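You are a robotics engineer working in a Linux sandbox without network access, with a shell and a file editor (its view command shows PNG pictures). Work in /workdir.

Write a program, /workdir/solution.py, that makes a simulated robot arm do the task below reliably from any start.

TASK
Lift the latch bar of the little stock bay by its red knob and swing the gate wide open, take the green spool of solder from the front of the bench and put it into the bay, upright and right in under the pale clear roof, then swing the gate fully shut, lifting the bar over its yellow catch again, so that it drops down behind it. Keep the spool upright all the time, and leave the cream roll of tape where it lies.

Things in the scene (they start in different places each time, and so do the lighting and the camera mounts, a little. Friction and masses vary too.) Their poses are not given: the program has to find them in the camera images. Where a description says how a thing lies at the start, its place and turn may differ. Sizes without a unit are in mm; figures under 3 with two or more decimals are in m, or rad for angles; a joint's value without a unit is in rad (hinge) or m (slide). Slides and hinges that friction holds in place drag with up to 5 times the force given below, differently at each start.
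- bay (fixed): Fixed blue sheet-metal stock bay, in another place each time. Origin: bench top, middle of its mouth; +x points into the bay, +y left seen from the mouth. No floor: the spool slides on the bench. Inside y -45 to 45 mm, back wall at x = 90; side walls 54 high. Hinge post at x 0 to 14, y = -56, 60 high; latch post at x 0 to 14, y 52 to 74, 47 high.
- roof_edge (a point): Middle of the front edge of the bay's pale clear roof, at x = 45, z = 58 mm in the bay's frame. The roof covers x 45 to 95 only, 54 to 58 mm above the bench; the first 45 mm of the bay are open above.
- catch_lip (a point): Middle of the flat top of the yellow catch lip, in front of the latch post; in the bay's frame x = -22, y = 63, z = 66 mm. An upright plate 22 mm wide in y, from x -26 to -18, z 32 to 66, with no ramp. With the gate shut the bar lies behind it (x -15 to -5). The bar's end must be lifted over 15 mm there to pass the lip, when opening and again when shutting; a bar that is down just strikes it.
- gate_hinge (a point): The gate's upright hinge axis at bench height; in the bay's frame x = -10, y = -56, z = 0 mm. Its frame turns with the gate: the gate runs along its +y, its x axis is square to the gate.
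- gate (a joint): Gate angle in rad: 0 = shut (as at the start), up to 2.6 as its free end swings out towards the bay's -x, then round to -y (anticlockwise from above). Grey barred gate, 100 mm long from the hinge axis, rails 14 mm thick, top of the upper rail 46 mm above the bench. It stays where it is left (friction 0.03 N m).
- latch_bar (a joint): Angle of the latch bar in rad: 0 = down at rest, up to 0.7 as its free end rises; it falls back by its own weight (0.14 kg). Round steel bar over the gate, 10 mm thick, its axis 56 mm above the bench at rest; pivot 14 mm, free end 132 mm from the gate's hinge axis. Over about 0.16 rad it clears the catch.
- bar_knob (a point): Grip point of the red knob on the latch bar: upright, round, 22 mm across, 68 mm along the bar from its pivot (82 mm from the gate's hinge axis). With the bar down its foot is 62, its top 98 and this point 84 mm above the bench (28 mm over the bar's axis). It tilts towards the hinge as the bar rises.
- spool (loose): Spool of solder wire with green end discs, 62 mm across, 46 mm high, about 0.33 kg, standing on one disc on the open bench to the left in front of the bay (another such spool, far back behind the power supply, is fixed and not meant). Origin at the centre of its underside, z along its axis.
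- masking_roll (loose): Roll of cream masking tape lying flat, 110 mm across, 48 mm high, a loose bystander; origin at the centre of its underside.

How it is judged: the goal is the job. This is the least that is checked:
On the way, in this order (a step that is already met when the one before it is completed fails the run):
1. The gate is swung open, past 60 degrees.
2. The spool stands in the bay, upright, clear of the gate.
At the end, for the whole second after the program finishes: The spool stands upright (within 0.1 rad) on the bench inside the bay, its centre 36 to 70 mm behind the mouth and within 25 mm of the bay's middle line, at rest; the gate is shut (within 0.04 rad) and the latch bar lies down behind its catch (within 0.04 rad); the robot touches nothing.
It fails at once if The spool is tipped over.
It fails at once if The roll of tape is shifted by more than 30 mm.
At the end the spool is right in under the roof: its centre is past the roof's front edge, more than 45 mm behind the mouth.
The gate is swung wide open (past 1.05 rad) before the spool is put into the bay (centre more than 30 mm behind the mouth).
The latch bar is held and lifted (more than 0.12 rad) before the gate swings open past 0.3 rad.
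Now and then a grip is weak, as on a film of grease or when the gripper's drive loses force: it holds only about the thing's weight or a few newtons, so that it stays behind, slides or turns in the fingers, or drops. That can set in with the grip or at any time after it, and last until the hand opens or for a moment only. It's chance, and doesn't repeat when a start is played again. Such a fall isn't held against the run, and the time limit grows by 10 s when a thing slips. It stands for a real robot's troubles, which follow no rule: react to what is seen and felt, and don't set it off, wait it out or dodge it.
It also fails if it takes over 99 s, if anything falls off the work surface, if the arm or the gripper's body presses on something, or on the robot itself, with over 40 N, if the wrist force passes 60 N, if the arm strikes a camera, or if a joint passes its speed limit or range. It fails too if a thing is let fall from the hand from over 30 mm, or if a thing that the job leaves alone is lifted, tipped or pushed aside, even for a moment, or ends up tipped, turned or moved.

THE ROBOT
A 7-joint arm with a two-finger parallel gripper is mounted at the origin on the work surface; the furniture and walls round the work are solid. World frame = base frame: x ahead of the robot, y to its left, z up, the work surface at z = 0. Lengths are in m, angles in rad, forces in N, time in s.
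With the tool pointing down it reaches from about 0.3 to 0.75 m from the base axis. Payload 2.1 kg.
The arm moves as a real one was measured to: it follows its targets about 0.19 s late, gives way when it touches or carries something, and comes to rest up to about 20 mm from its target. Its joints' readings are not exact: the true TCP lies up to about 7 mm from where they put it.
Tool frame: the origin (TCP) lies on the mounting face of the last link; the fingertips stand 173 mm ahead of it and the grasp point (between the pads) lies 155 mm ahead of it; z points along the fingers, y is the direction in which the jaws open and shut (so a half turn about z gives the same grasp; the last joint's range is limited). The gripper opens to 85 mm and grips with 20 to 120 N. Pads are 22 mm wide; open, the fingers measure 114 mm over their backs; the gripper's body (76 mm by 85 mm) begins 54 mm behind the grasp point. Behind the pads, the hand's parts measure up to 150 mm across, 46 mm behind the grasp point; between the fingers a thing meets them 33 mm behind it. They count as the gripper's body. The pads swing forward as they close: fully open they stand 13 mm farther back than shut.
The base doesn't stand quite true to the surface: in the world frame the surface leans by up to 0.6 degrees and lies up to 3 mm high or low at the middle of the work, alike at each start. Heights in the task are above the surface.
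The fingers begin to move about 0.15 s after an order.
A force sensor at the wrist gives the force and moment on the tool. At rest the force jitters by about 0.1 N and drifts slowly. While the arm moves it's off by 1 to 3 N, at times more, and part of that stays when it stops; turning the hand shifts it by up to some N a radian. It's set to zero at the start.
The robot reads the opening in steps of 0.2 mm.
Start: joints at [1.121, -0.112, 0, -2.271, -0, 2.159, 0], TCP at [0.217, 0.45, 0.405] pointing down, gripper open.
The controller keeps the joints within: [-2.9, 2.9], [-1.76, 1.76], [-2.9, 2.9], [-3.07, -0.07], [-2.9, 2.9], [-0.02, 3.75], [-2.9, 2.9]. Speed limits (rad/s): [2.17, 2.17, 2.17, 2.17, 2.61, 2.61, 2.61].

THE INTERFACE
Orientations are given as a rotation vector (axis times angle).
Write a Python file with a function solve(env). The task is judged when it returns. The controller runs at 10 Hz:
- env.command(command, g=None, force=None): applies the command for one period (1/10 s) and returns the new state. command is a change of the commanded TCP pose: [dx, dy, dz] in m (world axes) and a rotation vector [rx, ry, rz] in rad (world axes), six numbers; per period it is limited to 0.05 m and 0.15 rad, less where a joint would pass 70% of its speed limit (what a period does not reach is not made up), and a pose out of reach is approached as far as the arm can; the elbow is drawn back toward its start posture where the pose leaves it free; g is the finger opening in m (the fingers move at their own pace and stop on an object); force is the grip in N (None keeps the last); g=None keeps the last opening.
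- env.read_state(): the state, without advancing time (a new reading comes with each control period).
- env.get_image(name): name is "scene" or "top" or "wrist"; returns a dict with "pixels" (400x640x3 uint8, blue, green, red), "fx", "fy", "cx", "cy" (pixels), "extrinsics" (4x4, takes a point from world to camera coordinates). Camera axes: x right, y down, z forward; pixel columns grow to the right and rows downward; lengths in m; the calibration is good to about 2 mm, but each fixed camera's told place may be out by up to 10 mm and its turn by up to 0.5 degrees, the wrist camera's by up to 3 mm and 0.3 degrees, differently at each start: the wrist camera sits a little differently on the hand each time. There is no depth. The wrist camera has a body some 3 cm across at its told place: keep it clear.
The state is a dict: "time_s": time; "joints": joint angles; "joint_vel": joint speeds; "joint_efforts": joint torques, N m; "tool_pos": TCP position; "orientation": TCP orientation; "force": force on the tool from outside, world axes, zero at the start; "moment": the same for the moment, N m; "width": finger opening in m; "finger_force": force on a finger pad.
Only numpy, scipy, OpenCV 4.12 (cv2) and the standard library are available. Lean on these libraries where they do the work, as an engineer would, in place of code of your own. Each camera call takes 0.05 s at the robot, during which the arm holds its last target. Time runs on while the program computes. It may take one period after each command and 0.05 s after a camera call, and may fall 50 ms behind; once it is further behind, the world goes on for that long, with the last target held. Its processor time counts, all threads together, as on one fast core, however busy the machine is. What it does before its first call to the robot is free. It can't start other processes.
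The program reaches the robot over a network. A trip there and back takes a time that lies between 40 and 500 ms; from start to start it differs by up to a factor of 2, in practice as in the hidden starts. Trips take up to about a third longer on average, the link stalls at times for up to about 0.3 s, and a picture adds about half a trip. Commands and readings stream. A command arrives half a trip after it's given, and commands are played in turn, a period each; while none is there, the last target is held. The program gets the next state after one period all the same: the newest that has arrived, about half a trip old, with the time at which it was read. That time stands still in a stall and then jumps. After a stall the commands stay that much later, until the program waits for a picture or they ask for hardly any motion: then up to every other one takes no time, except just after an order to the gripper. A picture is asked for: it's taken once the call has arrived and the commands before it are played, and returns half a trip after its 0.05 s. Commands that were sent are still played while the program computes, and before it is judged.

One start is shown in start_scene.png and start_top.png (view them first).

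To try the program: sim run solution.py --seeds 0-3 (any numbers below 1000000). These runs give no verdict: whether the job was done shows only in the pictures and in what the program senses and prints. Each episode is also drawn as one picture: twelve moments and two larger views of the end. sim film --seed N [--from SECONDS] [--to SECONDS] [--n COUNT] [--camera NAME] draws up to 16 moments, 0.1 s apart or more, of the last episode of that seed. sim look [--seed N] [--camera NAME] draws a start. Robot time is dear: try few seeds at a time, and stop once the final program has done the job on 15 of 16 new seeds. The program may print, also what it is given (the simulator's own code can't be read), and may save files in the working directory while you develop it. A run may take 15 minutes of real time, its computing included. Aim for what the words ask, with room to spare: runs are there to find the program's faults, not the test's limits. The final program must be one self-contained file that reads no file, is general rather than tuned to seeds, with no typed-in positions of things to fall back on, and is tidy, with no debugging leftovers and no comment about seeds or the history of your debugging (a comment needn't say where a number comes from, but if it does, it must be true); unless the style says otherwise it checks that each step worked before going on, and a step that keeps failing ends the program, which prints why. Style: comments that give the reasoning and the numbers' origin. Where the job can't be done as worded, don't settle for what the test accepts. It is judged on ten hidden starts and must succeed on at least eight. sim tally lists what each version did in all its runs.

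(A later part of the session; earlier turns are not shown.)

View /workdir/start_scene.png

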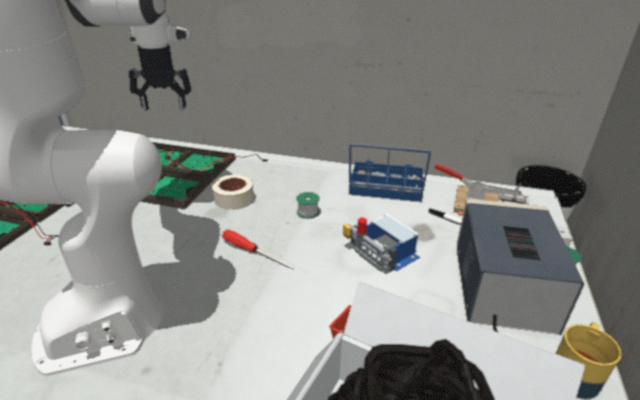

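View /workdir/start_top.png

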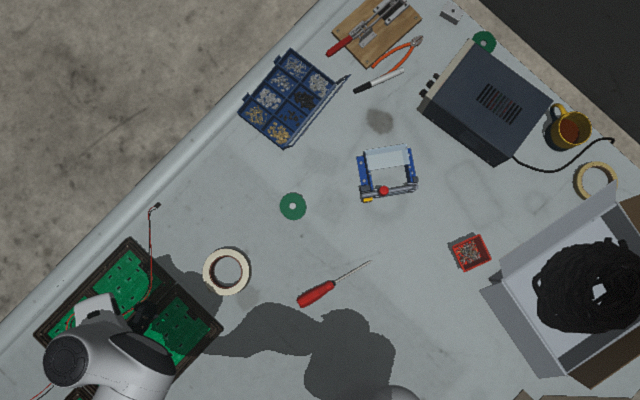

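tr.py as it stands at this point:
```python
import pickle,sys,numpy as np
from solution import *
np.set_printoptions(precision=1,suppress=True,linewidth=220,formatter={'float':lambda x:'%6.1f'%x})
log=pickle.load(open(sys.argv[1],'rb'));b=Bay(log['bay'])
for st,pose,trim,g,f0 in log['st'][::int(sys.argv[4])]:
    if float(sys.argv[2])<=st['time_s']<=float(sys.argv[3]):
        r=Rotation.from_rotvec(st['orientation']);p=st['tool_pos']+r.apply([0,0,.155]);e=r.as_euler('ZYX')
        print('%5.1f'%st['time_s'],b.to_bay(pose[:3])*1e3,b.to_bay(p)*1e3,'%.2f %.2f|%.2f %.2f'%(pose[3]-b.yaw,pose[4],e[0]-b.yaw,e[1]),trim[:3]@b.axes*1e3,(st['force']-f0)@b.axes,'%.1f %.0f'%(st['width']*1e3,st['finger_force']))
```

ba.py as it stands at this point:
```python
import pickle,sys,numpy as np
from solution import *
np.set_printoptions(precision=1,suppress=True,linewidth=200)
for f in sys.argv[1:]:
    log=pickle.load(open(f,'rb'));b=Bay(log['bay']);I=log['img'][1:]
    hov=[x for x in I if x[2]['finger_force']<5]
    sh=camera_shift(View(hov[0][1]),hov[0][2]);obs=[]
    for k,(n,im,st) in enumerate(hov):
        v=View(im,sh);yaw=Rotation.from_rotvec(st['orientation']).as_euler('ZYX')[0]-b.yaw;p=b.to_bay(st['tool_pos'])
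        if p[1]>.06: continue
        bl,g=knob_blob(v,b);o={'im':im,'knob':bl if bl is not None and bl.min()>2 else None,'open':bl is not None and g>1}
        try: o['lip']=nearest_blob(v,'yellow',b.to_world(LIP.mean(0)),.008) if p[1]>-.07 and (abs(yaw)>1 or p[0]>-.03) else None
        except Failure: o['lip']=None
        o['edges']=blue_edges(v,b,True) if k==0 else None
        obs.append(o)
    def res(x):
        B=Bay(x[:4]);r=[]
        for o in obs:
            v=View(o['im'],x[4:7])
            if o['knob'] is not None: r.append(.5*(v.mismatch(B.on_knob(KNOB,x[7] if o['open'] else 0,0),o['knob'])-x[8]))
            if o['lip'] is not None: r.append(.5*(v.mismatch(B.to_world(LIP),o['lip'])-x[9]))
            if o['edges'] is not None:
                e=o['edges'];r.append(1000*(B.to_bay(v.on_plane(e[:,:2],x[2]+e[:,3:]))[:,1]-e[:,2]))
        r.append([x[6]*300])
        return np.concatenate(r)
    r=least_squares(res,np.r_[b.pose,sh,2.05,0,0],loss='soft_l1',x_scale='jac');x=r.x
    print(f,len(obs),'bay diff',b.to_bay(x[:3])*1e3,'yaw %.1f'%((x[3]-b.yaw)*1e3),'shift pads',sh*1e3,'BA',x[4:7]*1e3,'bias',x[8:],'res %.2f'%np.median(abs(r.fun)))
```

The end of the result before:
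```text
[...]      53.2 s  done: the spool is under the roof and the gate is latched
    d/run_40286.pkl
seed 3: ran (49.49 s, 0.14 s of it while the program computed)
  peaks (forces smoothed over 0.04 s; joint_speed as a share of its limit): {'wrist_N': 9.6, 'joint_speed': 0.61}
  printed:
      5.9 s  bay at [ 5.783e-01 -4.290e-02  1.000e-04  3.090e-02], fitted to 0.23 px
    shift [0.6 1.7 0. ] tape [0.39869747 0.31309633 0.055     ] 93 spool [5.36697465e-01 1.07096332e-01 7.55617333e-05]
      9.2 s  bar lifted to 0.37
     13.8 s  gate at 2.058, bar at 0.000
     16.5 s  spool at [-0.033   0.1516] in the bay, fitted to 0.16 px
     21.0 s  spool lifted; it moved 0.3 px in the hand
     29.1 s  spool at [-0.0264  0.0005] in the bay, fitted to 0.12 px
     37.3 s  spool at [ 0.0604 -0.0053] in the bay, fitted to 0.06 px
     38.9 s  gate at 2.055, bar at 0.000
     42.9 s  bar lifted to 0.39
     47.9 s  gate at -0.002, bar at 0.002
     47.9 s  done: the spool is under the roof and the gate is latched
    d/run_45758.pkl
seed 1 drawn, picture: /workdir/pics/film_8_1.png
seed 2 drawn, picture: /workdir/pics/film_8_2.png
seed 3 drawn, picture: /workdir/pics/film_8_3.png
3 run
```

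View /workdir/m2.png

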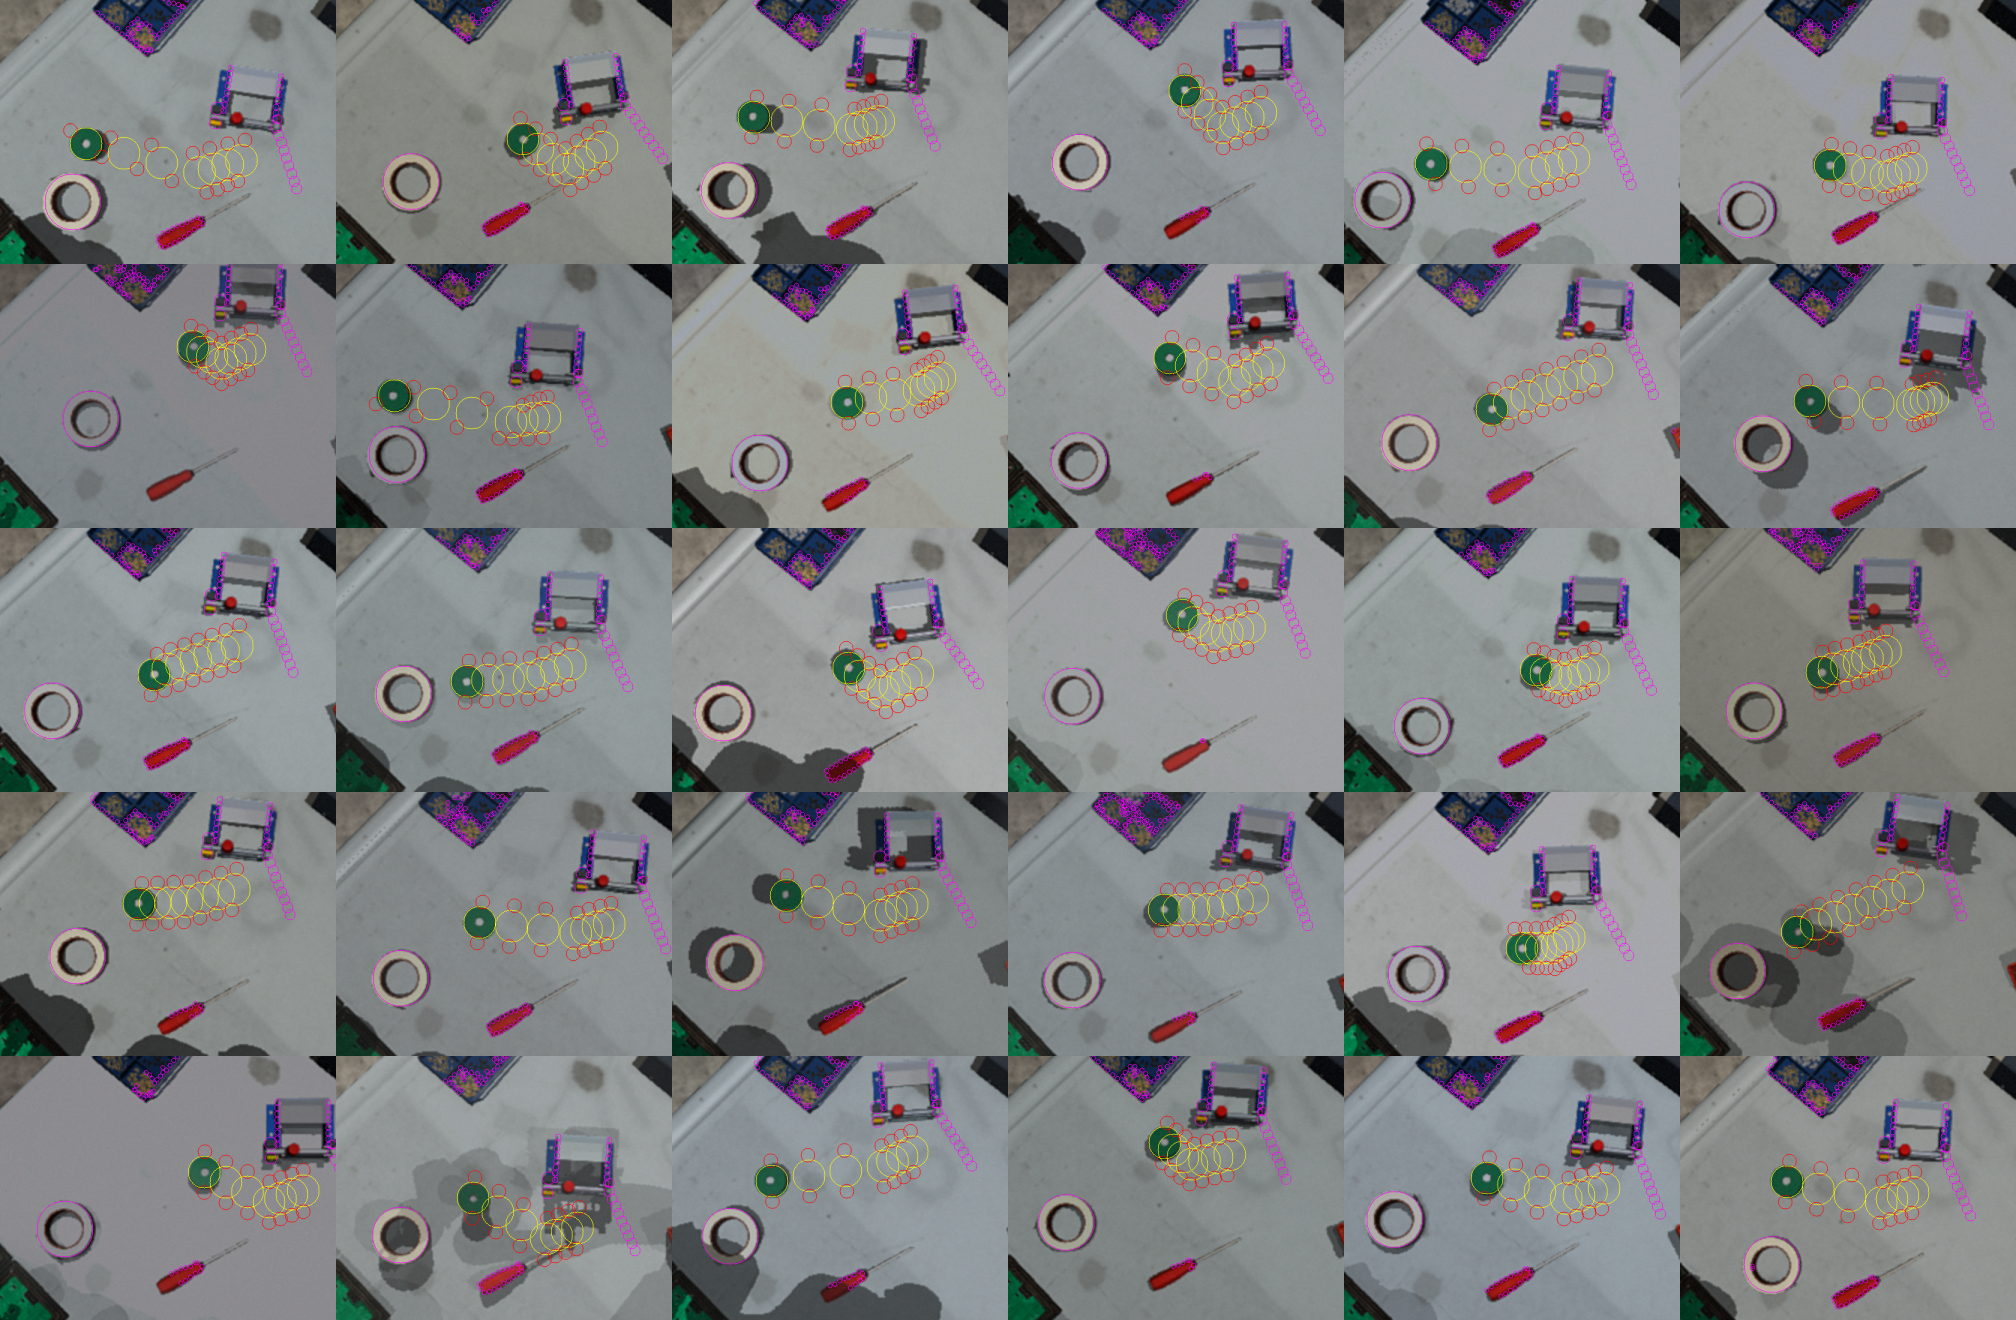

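```bash
cd /workdir; python3 - <<'E'
s=open('ba.py').read()
s=s.replace("sh=camera_shift(View(hov[0][1]),hov[0][2]);obs=[]","hov=hov[1:] if hov[1][2]['tool_pos'][2]>.32 else hov;sh=camera_shift(View(hov[0][1]),hov[0][2]);obs=[]").replace("x[6]*300","x[6]*30000")
open('ba.py','w').write(s)
E
python3 ba.py d/run_*.pkl; python3 tr.py d/run_40286.pkl 5 53 4
```

View /workdir/pics/film_8_2.png

```text
d/run_26825.pkl 7 bay diff [-1.8  0.6 -2.2] yaw -6.6 shift pads [-1.7  2.8  0. ] BA [-1.2  3.9 -0. ] bias [ 0.3 -0.1] res 0.63
d/run_40286.pkl 7 bay diff [-0.8 -4.  -3.1] yaw 8.9 shift pads [1.1 5.9 0. ] BA [2.1 3.1 0. ] bias [-0. -0.] res 0.42
d/run_45758.pkl 7 bay diff [-0.8 -2.3 -2.4] yaw 4.1 shift pads [0.6 1.7 0. ] BA [ 1.2  0.9 -0. ] bias [-0.  0.] res 0.61
  5.1 [  -0.1   -3.7  159.1] [  15.8  -41.8  175.3] -1.58 0.04|-1.58 0.09 [  -1.3    1.6    4.9] [   0.2   -1.5    0.4] 50.1 0
  5.5 [ -10.8   22.9  148.0] [  -6.1   10.4  155.0] -1.57 0.00|-1.58 0.02 [  -1.3    1.5    4.9] [  -1.4    0.8    0.4] 50.1 0
  6.3 [ -10.8   22.9  148.0] [ -12.1   22.9  147.5] -1.57 0.00|-1.57 -0.00 [   1.0   -1.7    4.1] [   0.3   -0.6   -0.4] 50.1 0
  6.7 [ -10.1   25.7  118.2] [ -10.2   21.5  140.9] -1.57 0.00|-1.58 0.00 [   0.3    2.2    3.8] [   0.2   -0.3   -0.5] 50.1 0
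  7.1 [ -10.0   26.0   89.2] [ -12.2   29.0  102.8] -1.57 0.00|-1.56 -0.00 [   1.4   -0.3    4.1] [  -0.1    0.4   -0.6] 50.1 0
  7.5 [ -10.0   26.0   88.0] [ -10.3   21.7   86.4] -1.57 0.00|-1.58 -0.00 [   1.9    2.3    5.1] [   0.2   -0.3   -0.1] 50.1 0
  7.9 [ -10.0   26.0   88.0] [ -10.7   27.1   86.8] -1.57 0.00|-1.57 0.00 [   2.7    0.7    5.7] [  -1.8   -1.5   -1.2] 21.1 44
  8.3 [ -10.0   23.6   92.4] [ -10.6   27.0   86.8] -1.57 0.07|-1.57 0.00 [   2.7    1.4    6.7] [  -2.4   -0.2   -1.4] 21.1 44
  8.7 [ -10.0   13.5  106.4] [ -10.5   21.3   96.6] -1.57 0.30|-1.58 0.15 [   3.0    0.5    7.4] [  -5.5    0.9    2.1] 21.1 45
  9.1 [ -10.0    8.2  112.0] [ -11.7   10.7  108.9] -1.57 0.40|-1.58 0.35 [   3.6    0.1    7.9] [   0.7    2.1   -1.0] 21.1 43
  9.8 [ -10.0    8.2  112.0] [ -11.7    8.5  111.0] -1.57 0.40|-1.57 0.39 [   5.3    1.2    6.6] [  -3.3   -0.2   -0.9] 21.1 44
 10.2 [ -31.1    4.2  112.0] [ -19.2    7.3  111.3] -1.23 0.40|-1.46 0.40 [   5.9    1.0    7.4] [  -3.8   -0.8   -2.2] 21.1 45
 10.6 [ -46.1   -1.6  110.4] [ -38.1    1.3  111.5] -0.99 0.37|-1.16 0.40 [   7.1    1.2    7.7] [  -3.7   -0.8   -1.7] 21.1 45
 11.0 [ -71.2  -21.2  104.7] [ -58.0   -8.3  108.5] -0.52 0.27|-0.83 0.34 [   7.4    1.5    7.7] [  -6.2   -0.8    0.9] 21.1 45
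 11.3 [ -85.3  -52.6   98.3] [ -79.0  -31.5  104.1] -0.05 0.16|-0.40 0.27 [   8.1    2.8    7.0] [  -6.4    0.2    0.5] 21.1 43
 11.8 [ -83.7  -85.5   92.2] [ -90.0  -64.4   96.5] 0.38 0.06|0.07 0.15 [   8.9    3.6    7.4] [  -6.2   -1.1    2.6] 21.1 43
 12.2 [ -81.6  -93.2   90.7] [ -86.6  -92.1   90.8] 0.48 0.04|0.41 0.07 [   9.9    4.8    7.9] [  -5.8   -2.4   -0.6] 21.1 45
 12.6 [ -81.6  -93.2   90.7] [ -85.2  -95.3   90.8] 0.48 0.04|0.46 0.06 [  10.9    6.2    7.5] [  -4.2   -3.8   -3.0] 21.1 44
 13.0 [ -81.6  -93.2   90.7] [ -73.4  -88.8   94.2] 0.48 0.04|0.49 0.02 [   7.6    4.6    5.6] [   0.6   -0.2   -0.3] 50.1 0
 13.4 [ -81.6  -93.2  113.0] [ -75.7  -93.7   94.2] 0.48 0.04|0.48 0.03 [   6.1    3.0    6.3] [   0.7   -0.4   -1.3] 50.1 0
 13.8 [ -82.4  -93.6  140.6] [ -73.4  -91.1  123.0] 0.48 0.01|0.47 0.03 [   1.9    3.5    5.9] [   0.7   -0.7   -0.3] 50.1 0
 14.2 [ -82.8  -93.8  148.0] [ -77.5  -92.6  148.5] 0.48 0.00|0.48 0.00 [  -1.6    1.3    4.9] [   0.9   -0.4    0.3] 50.1 0
 14.9 [ -83.9  -71.5  147.2] [ -84.9  -92.8  149.4] 0.35 0.00|0.47 0.00 [   1.0    2.0    3.8] [   0.1   -0.8   -0.3] 51.4 0
 15.3 [ -87.7    6.7  144.2] [ -85.6  -39.2  147.0] -0.12 0.00|0.18 -0.00 [  -0.7    2.4    2.9] [  -1.2   -0.3   -0.6] 85.0 0
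 15.7 [ -91.7   87.2  141.2] [ -91.5   46.0  145.0] -0.60 0.00|-0.32 -0.01 [   3.2    1.9    1.0] [   0.3    1.0    1.1] 85.0 0
 16.1 [ -95.6  167.6  138.1] [ -90.5  118.9  137.4] -1.08 0.00|-0.79 -0.01 [  -0.3    0.5    2.5] [  -0.4    0.6    0.1] 85.0 0
 16.5 [ -99.2  239.7  135.4] [-101.8  197.8  138.6] -1.51 0.00|-1.26 0.00 [   2.4    1.0    2.3] [   0.3   -1.4   -0.8] 85.0 0
 16.8 [ -99.7  249.7  135.0] [-103.2  246.4  135.2] -1.57 0.00|-1.52 0.00 [   5.1    0.8    2.1] [  -0.8    0.7   -0.3] 85.0 0
 17.6 [ -99.2  250.4  128.4] [ -93.1  248.1  132.8] -1.57 0.00|-1.60 -0.00 [   1.2    1.6    4.2] [  -0.3   -0.5    0.2] 85.0 0
 18.0 [ -96.8  253.9   92.0] [ -99.0  251.4  115.6] -1.57 0.00|-1.58 -0.01 [   0.5    2.0    3.2] [  -1.4   -1.5    1.1] 85.0 0
 18.4 [ -96.8  253.9   92.0] [ -97.8  251.4   89.5] -1.57 0.00|-1.58 -0.01 [   2.2    3.4    4.2] [  -0.8   -0.6   -0.3] 85.0 0
 18.8 [ -96.8  253.9   62.0] [ -94.8  253.3   86.4] -1.57 0.00|-1.57 -0.00 [   0.3    4.6    3.4] [  -0.2    0.1    0.6] 85.0 0
 19.2 [ -96.8  253.9   29.8] [ -98.5  253.9   47.3] -1.57 0.00|-1.57 -0.00 [   0.4    3.7    4.4] [  -0.4   -0.8   -0.2] 85.0 0
 19.6 [ -96.8  253.9   27.0] [ -98.5  251.7   30.9] -1.57 0.00|-1.57 -0.00 [   2.3    5.2    4.7] [  -0.7   -0.8   -0.1] 85.0 0
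 20.0 [ -96.8  253.9   27.0] [ -94.6  254.5   27.8] -1.57 0.00|-1.57 0.00 [   1.7    5.8    4.4] [  -0.7   -0.6   -0.0] 85.0 0
 20.4 [ -96.8  253.9   27.0] [ -94.6  256.1   27.8] -1.57 0.00|-1.59 0.01 [  -0.1    4.4    3.5] [  -1.5   -0.5    1.2] 62.2 1
 21.2 [ -96.8  253.9   29.7] [ -95.1  255.8   28.2] -1.57 0.00|-1.57 0.00 [  -1.5    2.8    9.6] [  -0.1   -0.3    1.7] 60.6 46
 21.6 [ -96.8  253.9   45.7] [ -98.4  253.2   33.3] -1.57 0.00|-1.56 -0.01 [  -1.0    2.7    9.8] [  -1.1   -0.6   -4.0] 60.6 45
 22.4 [ -97.4  248.2   47.0] [ -97.8  253.4   46.0] -1.57 0.00|-1.55 -0.01 [  -0.7    2.8    9.9] [  -0.4    0.5   -0.3] 60.6 45
 22.8 [-102.0  202.2   47.0] [ -98.9  233.9   44.3] -1.57 0.00|-1.56 -0.01 [  -0.1    3.1   11.1] [  -1.5    0.8   -0.3] 60.6 45
 23.2 [-107.2  150.4   47.0] [-102.0  182.7   46.1] -1.57 0.00|-1.56 -0.01 [  -1.4    3.0   12.3] [  -0.1    0.3    0.0] 60.6 45
 23.6 [-112.4   98.7   47.0] [-109.8  130.5   48.0] -1.57 0.00|-1.56 -0.01 [  -1.3    3.3   11.5] [   0.1    0.7    0.3] 60.6 45
 24.0 [-104.8   48.8   47.0] [-113.8   76.9   48.1] -1.57 0.00|-1.56 -0.00 [  -0.6    2.4   11.0] [  -1.4   -0.1   -0.5] 60.6 45
 24.3 [ -87.3    5.8   47.0] [-102.8   33.2   49.2] -1.57 0.00|-1.56 -0.00 [   1.7    3.9    9.5] [  -1.2   -0.0   -0.2] 60.6 45
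 24.7 [ -76.1   -0.0   47.0] [ -86.7    1.0   48.7] -1.57 0.00|-1.56 -0.00 [   2.9    4.5    7.9] [  -0.5    0.1   -0.7] 60.6 45
 25.1 [ -45.0   -0.0   47.0] [ -75.5    0.3   47.6] -1.57 0.00|-1.56 -0.00 [   2.8    4.1    7.7] [  -1.3    0.7   -0.6] 60.6 45
 25.6 [ -28.0    0.0   47.0] [ -37.3   -2.1   47.4] -1.57 0.00|-1.56 -0.01 [   3.0    5.4    7.0] [  -0.2    0.5    0.1] 60.6 45
 26.0 [ -28.0    0.0   47.0] [ -28.2    1.4   44.7] -1.57 0.00|-1.56 -0.01 [   2.9    5.2    8.5] [  -0.5    0.1    0.6] 60.6 45
 26.4 [ -28.0   -0.0   35.0] [ -28.5    1.7   44.1] -1.57 0.00|-1.56 -0.00 [   3.2    3.1    8.1] [  -0.5    0.2    0.0] 60.6 45
 26.7 [ -28.0    0.0   27.0] [ -29.0    0.1   31.9] -1.57 0.00|-1.56 -0.00 [   3.7    3.3    8.3] [  -0.6    0.0    0.1] 60.6 45
 27.2 [ -28.0    0.0   25.0] [ -27.8    1.0   26.4] -1.57 0.00|-1.56 -0.00 [   3.9    2.6    8.5] [  -0.4    0.1    0.3] 60.6 45
 27.6 [ -28.0    0.0   21.0] [ -26.9    0.7   26.1] -1.57 0.00|-1.56 0.00 [   3.4    2.2    8.6] [  -1.0   -0.1    2.4] 60.6 45
 28.0 [ -28.0    0.0   26.1] [ -26.0    0.8   25.9] -1.57 0.00|-1.56 0.00 [   2.0    1.6    1.5] [  -1.4    0.3    4.9] 60.6 46
 28.4 [ -28.0   -0.0   31.4] [ -26.9    0.2   24.0] -1.57 0.00|-1.56 0.00 [   0.9    1.3    2.8] [  -0.3   -0.0    0.2] 76.0 0
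 28.8 [ -28.0   -0.0   74.1] [ -26.6   -0.2   33.0] -1.57 0.00|-1.57 -0.00 [   0.2    1.6    3.1] [  -0.2    0.2   -0.5] 76.0 0
 29.2 [ -28.0    0.0  101.1] [ -24.8    1.2   83.6] -1.57 0.00|-1.57 -0.00 [  -1.9    0.9    3.6] [  -0.4   -0.1    1.2] 76.0 0
 29.6 [ -39.2    0.2  108.8] [ -30.0    0.6  102.6] -1.21 0.00|-1.51 0.00 [  -2.3    0.3    2.7] [   0.3   -0.2    0.3] 85.0 0
 30.0 [ -54.1    0.4  119.2] [ -41.7   -0.4  107.7] -0.73 0.00|-1.14 0.00 [  -1.9    0.8    5.1] [  -0.8   -1.4   -0.3] 85.0 0
 30.4 [ -69.0    0.6  129.6] [ -55.7    1.1  121.4] -0.25 0.00|-0.65 0.00 [  -2.5    0.5    4.7] [  -0.2   -0.8   -0.1] 85.0 0
 30.6 [ -76.7    0.7  135.0] [ -66.1    1.6  129.1] 0.00 0.00|-0.33 -0.00 [  -2.7   -0.2    3.9] [  -0.7   -0.6    0.0] 85.0 0
 31.1 [ -76.7    0.7  135.0] [ -77.5    0.1  135.9] 0.00 0.00|-0.03 -0.00 [  -1.7    0.1    2.8] [   0.2   -0.1   -0.0] 85.0 0
 32.1 [ -77.6    0.3  130.5] [ -77.5   -0.7  134.4] 0.00 -0.03|0.00 -0.00 [  -1.5    0.9    3.4] [  -0.2    0.1   -0.3] 85.0 0
 32.5 [ -83.6   -3.1   98.1] [ -74.6   -2.5  119.9] 0.00 -0.22|0.00 -0.10 [  -4.0    1.8    3.2] [   0.5   -0.2    0.1] 42.1 0
 32.9 [ -84.6   -3.7   92.4] [ -92.4    1.4   94.8] 0.00 -0.25|0.00 -0.23 [  -0.8   -0.7    2.2] [  -1.4    0.0   -0.8] 7.9 0
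 33.3 [ -84.6   -3.7   92.4] [ -86.9   -5.7   93.5] 0.00 -0.25|-0.01 -0.25 [   0.5   -0.6    2.2] [   0.1   -0.1   -0.0] 7.9 0
 33.7 [ -84.6   -3.7   81.3] [ -84.6   -3.2   92.0] 0.00 -0.25|0.00 -0.25 [   0.4    1.2    2.4] [  -0.2   -0.1   -0.0] 7.9 0
 34.1 [ -84.6   -3.7   43.6] [ -85.7   -4.0   71.4] 0.00 -0.25|0.00 -0.25 [   0.7    0.5    2.0] [   0.0    0.8    0.8] 7.9 0
 34.5 [ -84.6   -3.7   32.4] [ -85.8   -4.4   37.2] 0.00 -0.25|-0.00 -0.25 [   2.0    1.1    2.2] [  -0.1   -0.5   -0.7] 7.9 0
 34.9 [ -84.6   -3.7   32.4] [ -82.5   -3.2   31.9] 0.00 -0.25|0.01 -0.25 [   1.0    0.9    3.0] [  -0.2    0.0    0.3] 7.9 0
 35.3 [ -69.6   -3.3   32.4] [ -80.2   -3.5   33.0] 0.00 -0.25|-0.01 -0.25 [   1.4    0.9    2.5] [  -0.5    0.2   -0.0] 7.9 0
 35.7 [ -49.7   -2.9   32.4] [ -63.7   -4.1   33.7] 0.00 -0.25|-0.00 -0.25 [   0.9    1.3    1.4] [  -0.6    0.5    0.4] 7.9 0
 36.1 [ -29.7   -2.4   32.4] [ -44.6   -2.9   33.5] 0.00 -0.25|0.00 -0.25 [   1.0    1.5    0.8] [  -1.3    0.6    0.6] 7.9 0
 36.5 [  -9.7   -1.9   32.4] [ -24.2   -2.2   32.7] 0.00 -0.25|0.00 -0.25 [   1.3    1.5    0.6] [  -1.4   -0.2    1.1] 7.9 1
 36.9 [   9.9   -1.4   32.4] [  -4.5   -2.0   32.5] 0.00 -0.25|-0.00 -0.25 [   1.0    1.6    0.6] [  -0.5   -0.0    0.5] 7.9 0
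 37.3 [  16.9   -1.2   32.4] [  13.4   -1.5   32.0] 0.00 -0.25|-0.00 -0.25 [   1.1    1.8    0.6] [  -0.3    0.1    1.0] 7.9 0
 37.6 [  16.9   -1.2   32.4] [  14.0   -1.5   31.8] 0.00 -0.25|-0.00 -0.25 [   0.7    1.9    1.6] [  -3.7   -0.1    3.6] 7.9 2
 38.1 [  13.3   -1.2   32.4] [  14.0   -1.6   31.8] 0.00 -0.25|-0.00 -0.24 [   2.8    2.2    2.6] [  -3.7    0.2    3.5] 7.9 2
 38.5 [  -8.8   -1.2   32.4] [  12.9   -1.3   31.7] 0.00 -0.25|0.00 -0.25 [   1.9    2.4    3.2] [   0.4   -0.1   -0.3] 7.9 0
 38.9 [ -11.0   -1.2   32.4] [  -5.8    0.2   30.0] 0.00 -0.25|0.02 -0.26 [   1.5    1.5    5.5] [  -1.3    0.6   -0.5] 7.9 0
 39.3 [ -11.0   -1.2   32.4] [  -6.2    0.3   33.2] 0.00 -0.25|-0.02 -0.25 [  -1.2    0.8    4.8] [  -0.2    0.4   -0.4] 7.9 0
 39.7 [ -11.0   -1.2   68.4] [  -8.8   -1.0   34.2] 0.00 -0.25|-0.01 -0.25 [  -3.2    0.4    5.0] [  -0.1    0.0   -1.0] 7.9 0
 40.1 [ -11.0   -1.2  111.4] [  -9.2   -1.8   68.5] 0.00 -0.25|0.01 -0.25 [  -3.7    0.7    5.4] [  -0.4   -0.1    0.3] 7.9 0
 40.5 [  -6.4   -1.2  122.1] [ -10.4   -1.1  113.8] 0.00 -0.18|0.01 -0.25 [  -4.8    0.6    5.0] [  -0.5    1.0    0.1] 7.9 0
 40.9 [   5.4   -1.2  134.3] [ -15.0   -3.5  125.5] 0.00 -0.01|-0.01 -0.16 [  -1.2    1.1    3.0] [   0.1    0.2   -0.3] 46.2 0
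 41.3 [   6.1   -1.2  135.0] [   4.4   -4.0  136.7] 0.00 0.00|-0.01 -0.03 [   1.3    3.7   -0.7] [   1.4   -0.1    0.7] 85.0 0
 42.1 [ -13.1  -21.1  137.6] [   7.0    0.3  131.9] 0.10 0.00|0.01 -0.01 [  -0.9    1.8    2.7] [   0.8    1.3    0.4] 84.4 0
 42.5 [ -75.2  -85.6  146.2] [ -31.6  -48.0  136.4] 0.43 0.00|0.24 -0.00 [  -3.3    3.9    5.9] [   1.3   -0.0    0.7] 50.1 0
 42.9 [ -88.2  -99.0  148.0] [ -84.8  -96.0  151.0] 0.50 0.00|0.46 -0.00 [  -3.8    6.5    3.9] [   0.6   -0.7    0.8] 50.1 0
 43.6 [ -88.2  -99.0  143.6] [ -91.6  -94.6  147.5] 0.50 0.00|0.50 0.00 [  -1.1    2.5    3.9] [  -0.2    0.2   -0.7] 50.1 0
 43.8 [ -88.1  -98.8  108.0] [ -89.1  -95.7  144.7] 0.50 0.00|0.50 -0.01 [  -0.8    0.7    2.8] [   0.2    0.9   -0.2] 50.1 0
 44.4 [ -88.1  -98.8   88.0] [ -89.3  -99.4  105.8] 0.50 0.00|0.50 -0.00 [   0.5    1.2    2.9] [  -0.6    0.5   -0.4] 50.1 0
 44.8 [ -88.1  -98.8   88.0] [ -90.0  -99.1   86.4] 0.50 0.00|0.50 0.00 [   1.6    2.0    3.4] [  -0.4    0.2   -0.9] 50.1 0
 45.2 [ -88.1  -98.8   88.0] [ -86.8  -97.6   88.3] 0.50 0.00|0.50 -0.00 [   1.1    1.3    4.0] [  -0.4    0.4   -0.8] 41.6 0
 45.5 [ -88.1  -98.8   88.0] [ -86.1  -97.4   88.8] 0.50 0.00|0.50 -0.00 [  -0.1    0.2    3.5] [  -3.5    1.2    1.3] 20.9 43
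 46.0 [ -92.3  -72.8   93.3] [ -86.9  -95.9   88.9] 0.18 0.08|0.48 0.00 [  -1.5   -0.7    2.8] [   0.3    1.2   -0.9] 20.9 43
 46.4 [ -85.0  -38.9  100.1] [ -91.9  -70.3   94.5] -0.26 0.19|0.16 0.08 [  -1.8   -0.9    2.3] [  -0.1    1.4   -1.1] 20.9 43
 46.8 [ -63.3  -11.7  106.7] [ -84.6  -36.6  101.4] -0.72 0.30|-0.29 0.19 [  -1.6   -1.4    1.8] [  -1.1    0.6   -0.6] 20.9 43
 47.1 [ -39.7    1.1  111.6] [ -65.2  -12.1  107.4] -1.09 0.39|-0.71 0.29 [  -0.9   -1.6    1.3] [  -1.4    1.7   -1.3] 20.9 43
 47.6 [ -37.9    1.8  112.0] [ -42.6   -1.2  112.6] -1.12 0.40|-1.08 0.38 [   0.0   -0.6    0.4] [  -3.4    1.9    1.6] 20.9 43
 48.4 [ -32.7    3.8  112.0] [ -40.1   -0.2  112.9] -1.21 0.40|-1.12 0.39 [   1.1    0.4   -0.2] [  -4.0    0.1    2.0] 20.9 44
 48.8 [ -14.1    7.8  112.0] [ -27.3    5.3  112.4] -1.51 0.40|-1.32 0.39 [  -0.1    0.7    0.7] [  -6.2    0.6    3.2] 20.9 44
 49.2 [  -6.2    8.1  112.0] [ -11.6    7.9  112.3] -1.63 0.40|-1.57 0.39 [  -1.1    1.4    0.9] [  -5.8    1.0    3.8] 20.9 44
 49.6 [  -6.2    8.1  112.0] [ -11.6    8.2  112.3] -1.63 0.40|-1.58 0.38 [  -0.3    1.3    1.2] [  -4.0   -0.2    3.2] 20.9 43
 50.0 [  -5.9   11.6  108.4] [ -11.5    8.0  112.4] -1.63 0.33|-1.58 0.38 [   3.2    1.4    1.1] [  -4.3    0.9    3.0] 20.9 43
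 50.4 [  -5.3   22.0   95.0] [ -10.7   17.3  102.9] -1.63 0.11|-1.59 0.22 [   5.9    1.8    0.7] [  -4.2    1.6    1.1] 20.9 44
 50.8 [  -5.2   24.5   90.7] [  -9.8   25.4   90.5] -1.63 0.04|-1.61 0.05 [   7.6    1.1    1.3] [ -10.3   -0.5    3.7] 20.9 47
 51.1 [  -5.2   24.5   90.7] [  -9.8   25.5   90.4] -1.63 0.04|-1.61 0.03 [   7.0    0.6    2.5] [  -9.8    1.0    3.9] 20.9 46
 51.6 [  -5.2   24.5   90.7] [  -9.9   25.4   90.5] -1.63 0.04|-1.61 0.03 [   6.8    0.4    4.0] [  -8.3    1.9    2.1] 20.9 46
 52.0 [  -5.2   24.5   90.7] [  -6.7   24.1   91.5] -1.63 0.04|-1.65 0.04 [   7.2    0.9    3.8] [  -1.2    0.6   -0.3] 50.1 0
 52.4 [  -5.2   24.5  120.7] [   0.4   22.6   99.7] -1.63 0.04|-1.64 0.04 [   4.7    2.1    3.9] [  -0.9    0.6   -1.6] 50.1 0
 52.7 [ -10.0   26.0  148.0] [   0.6   24.3  125.1] -1.57 0.00|-1.62 0.03 [   1.5    2.2    3.6] [  -1.3   -0.1   -0.7] 50.1 0
```

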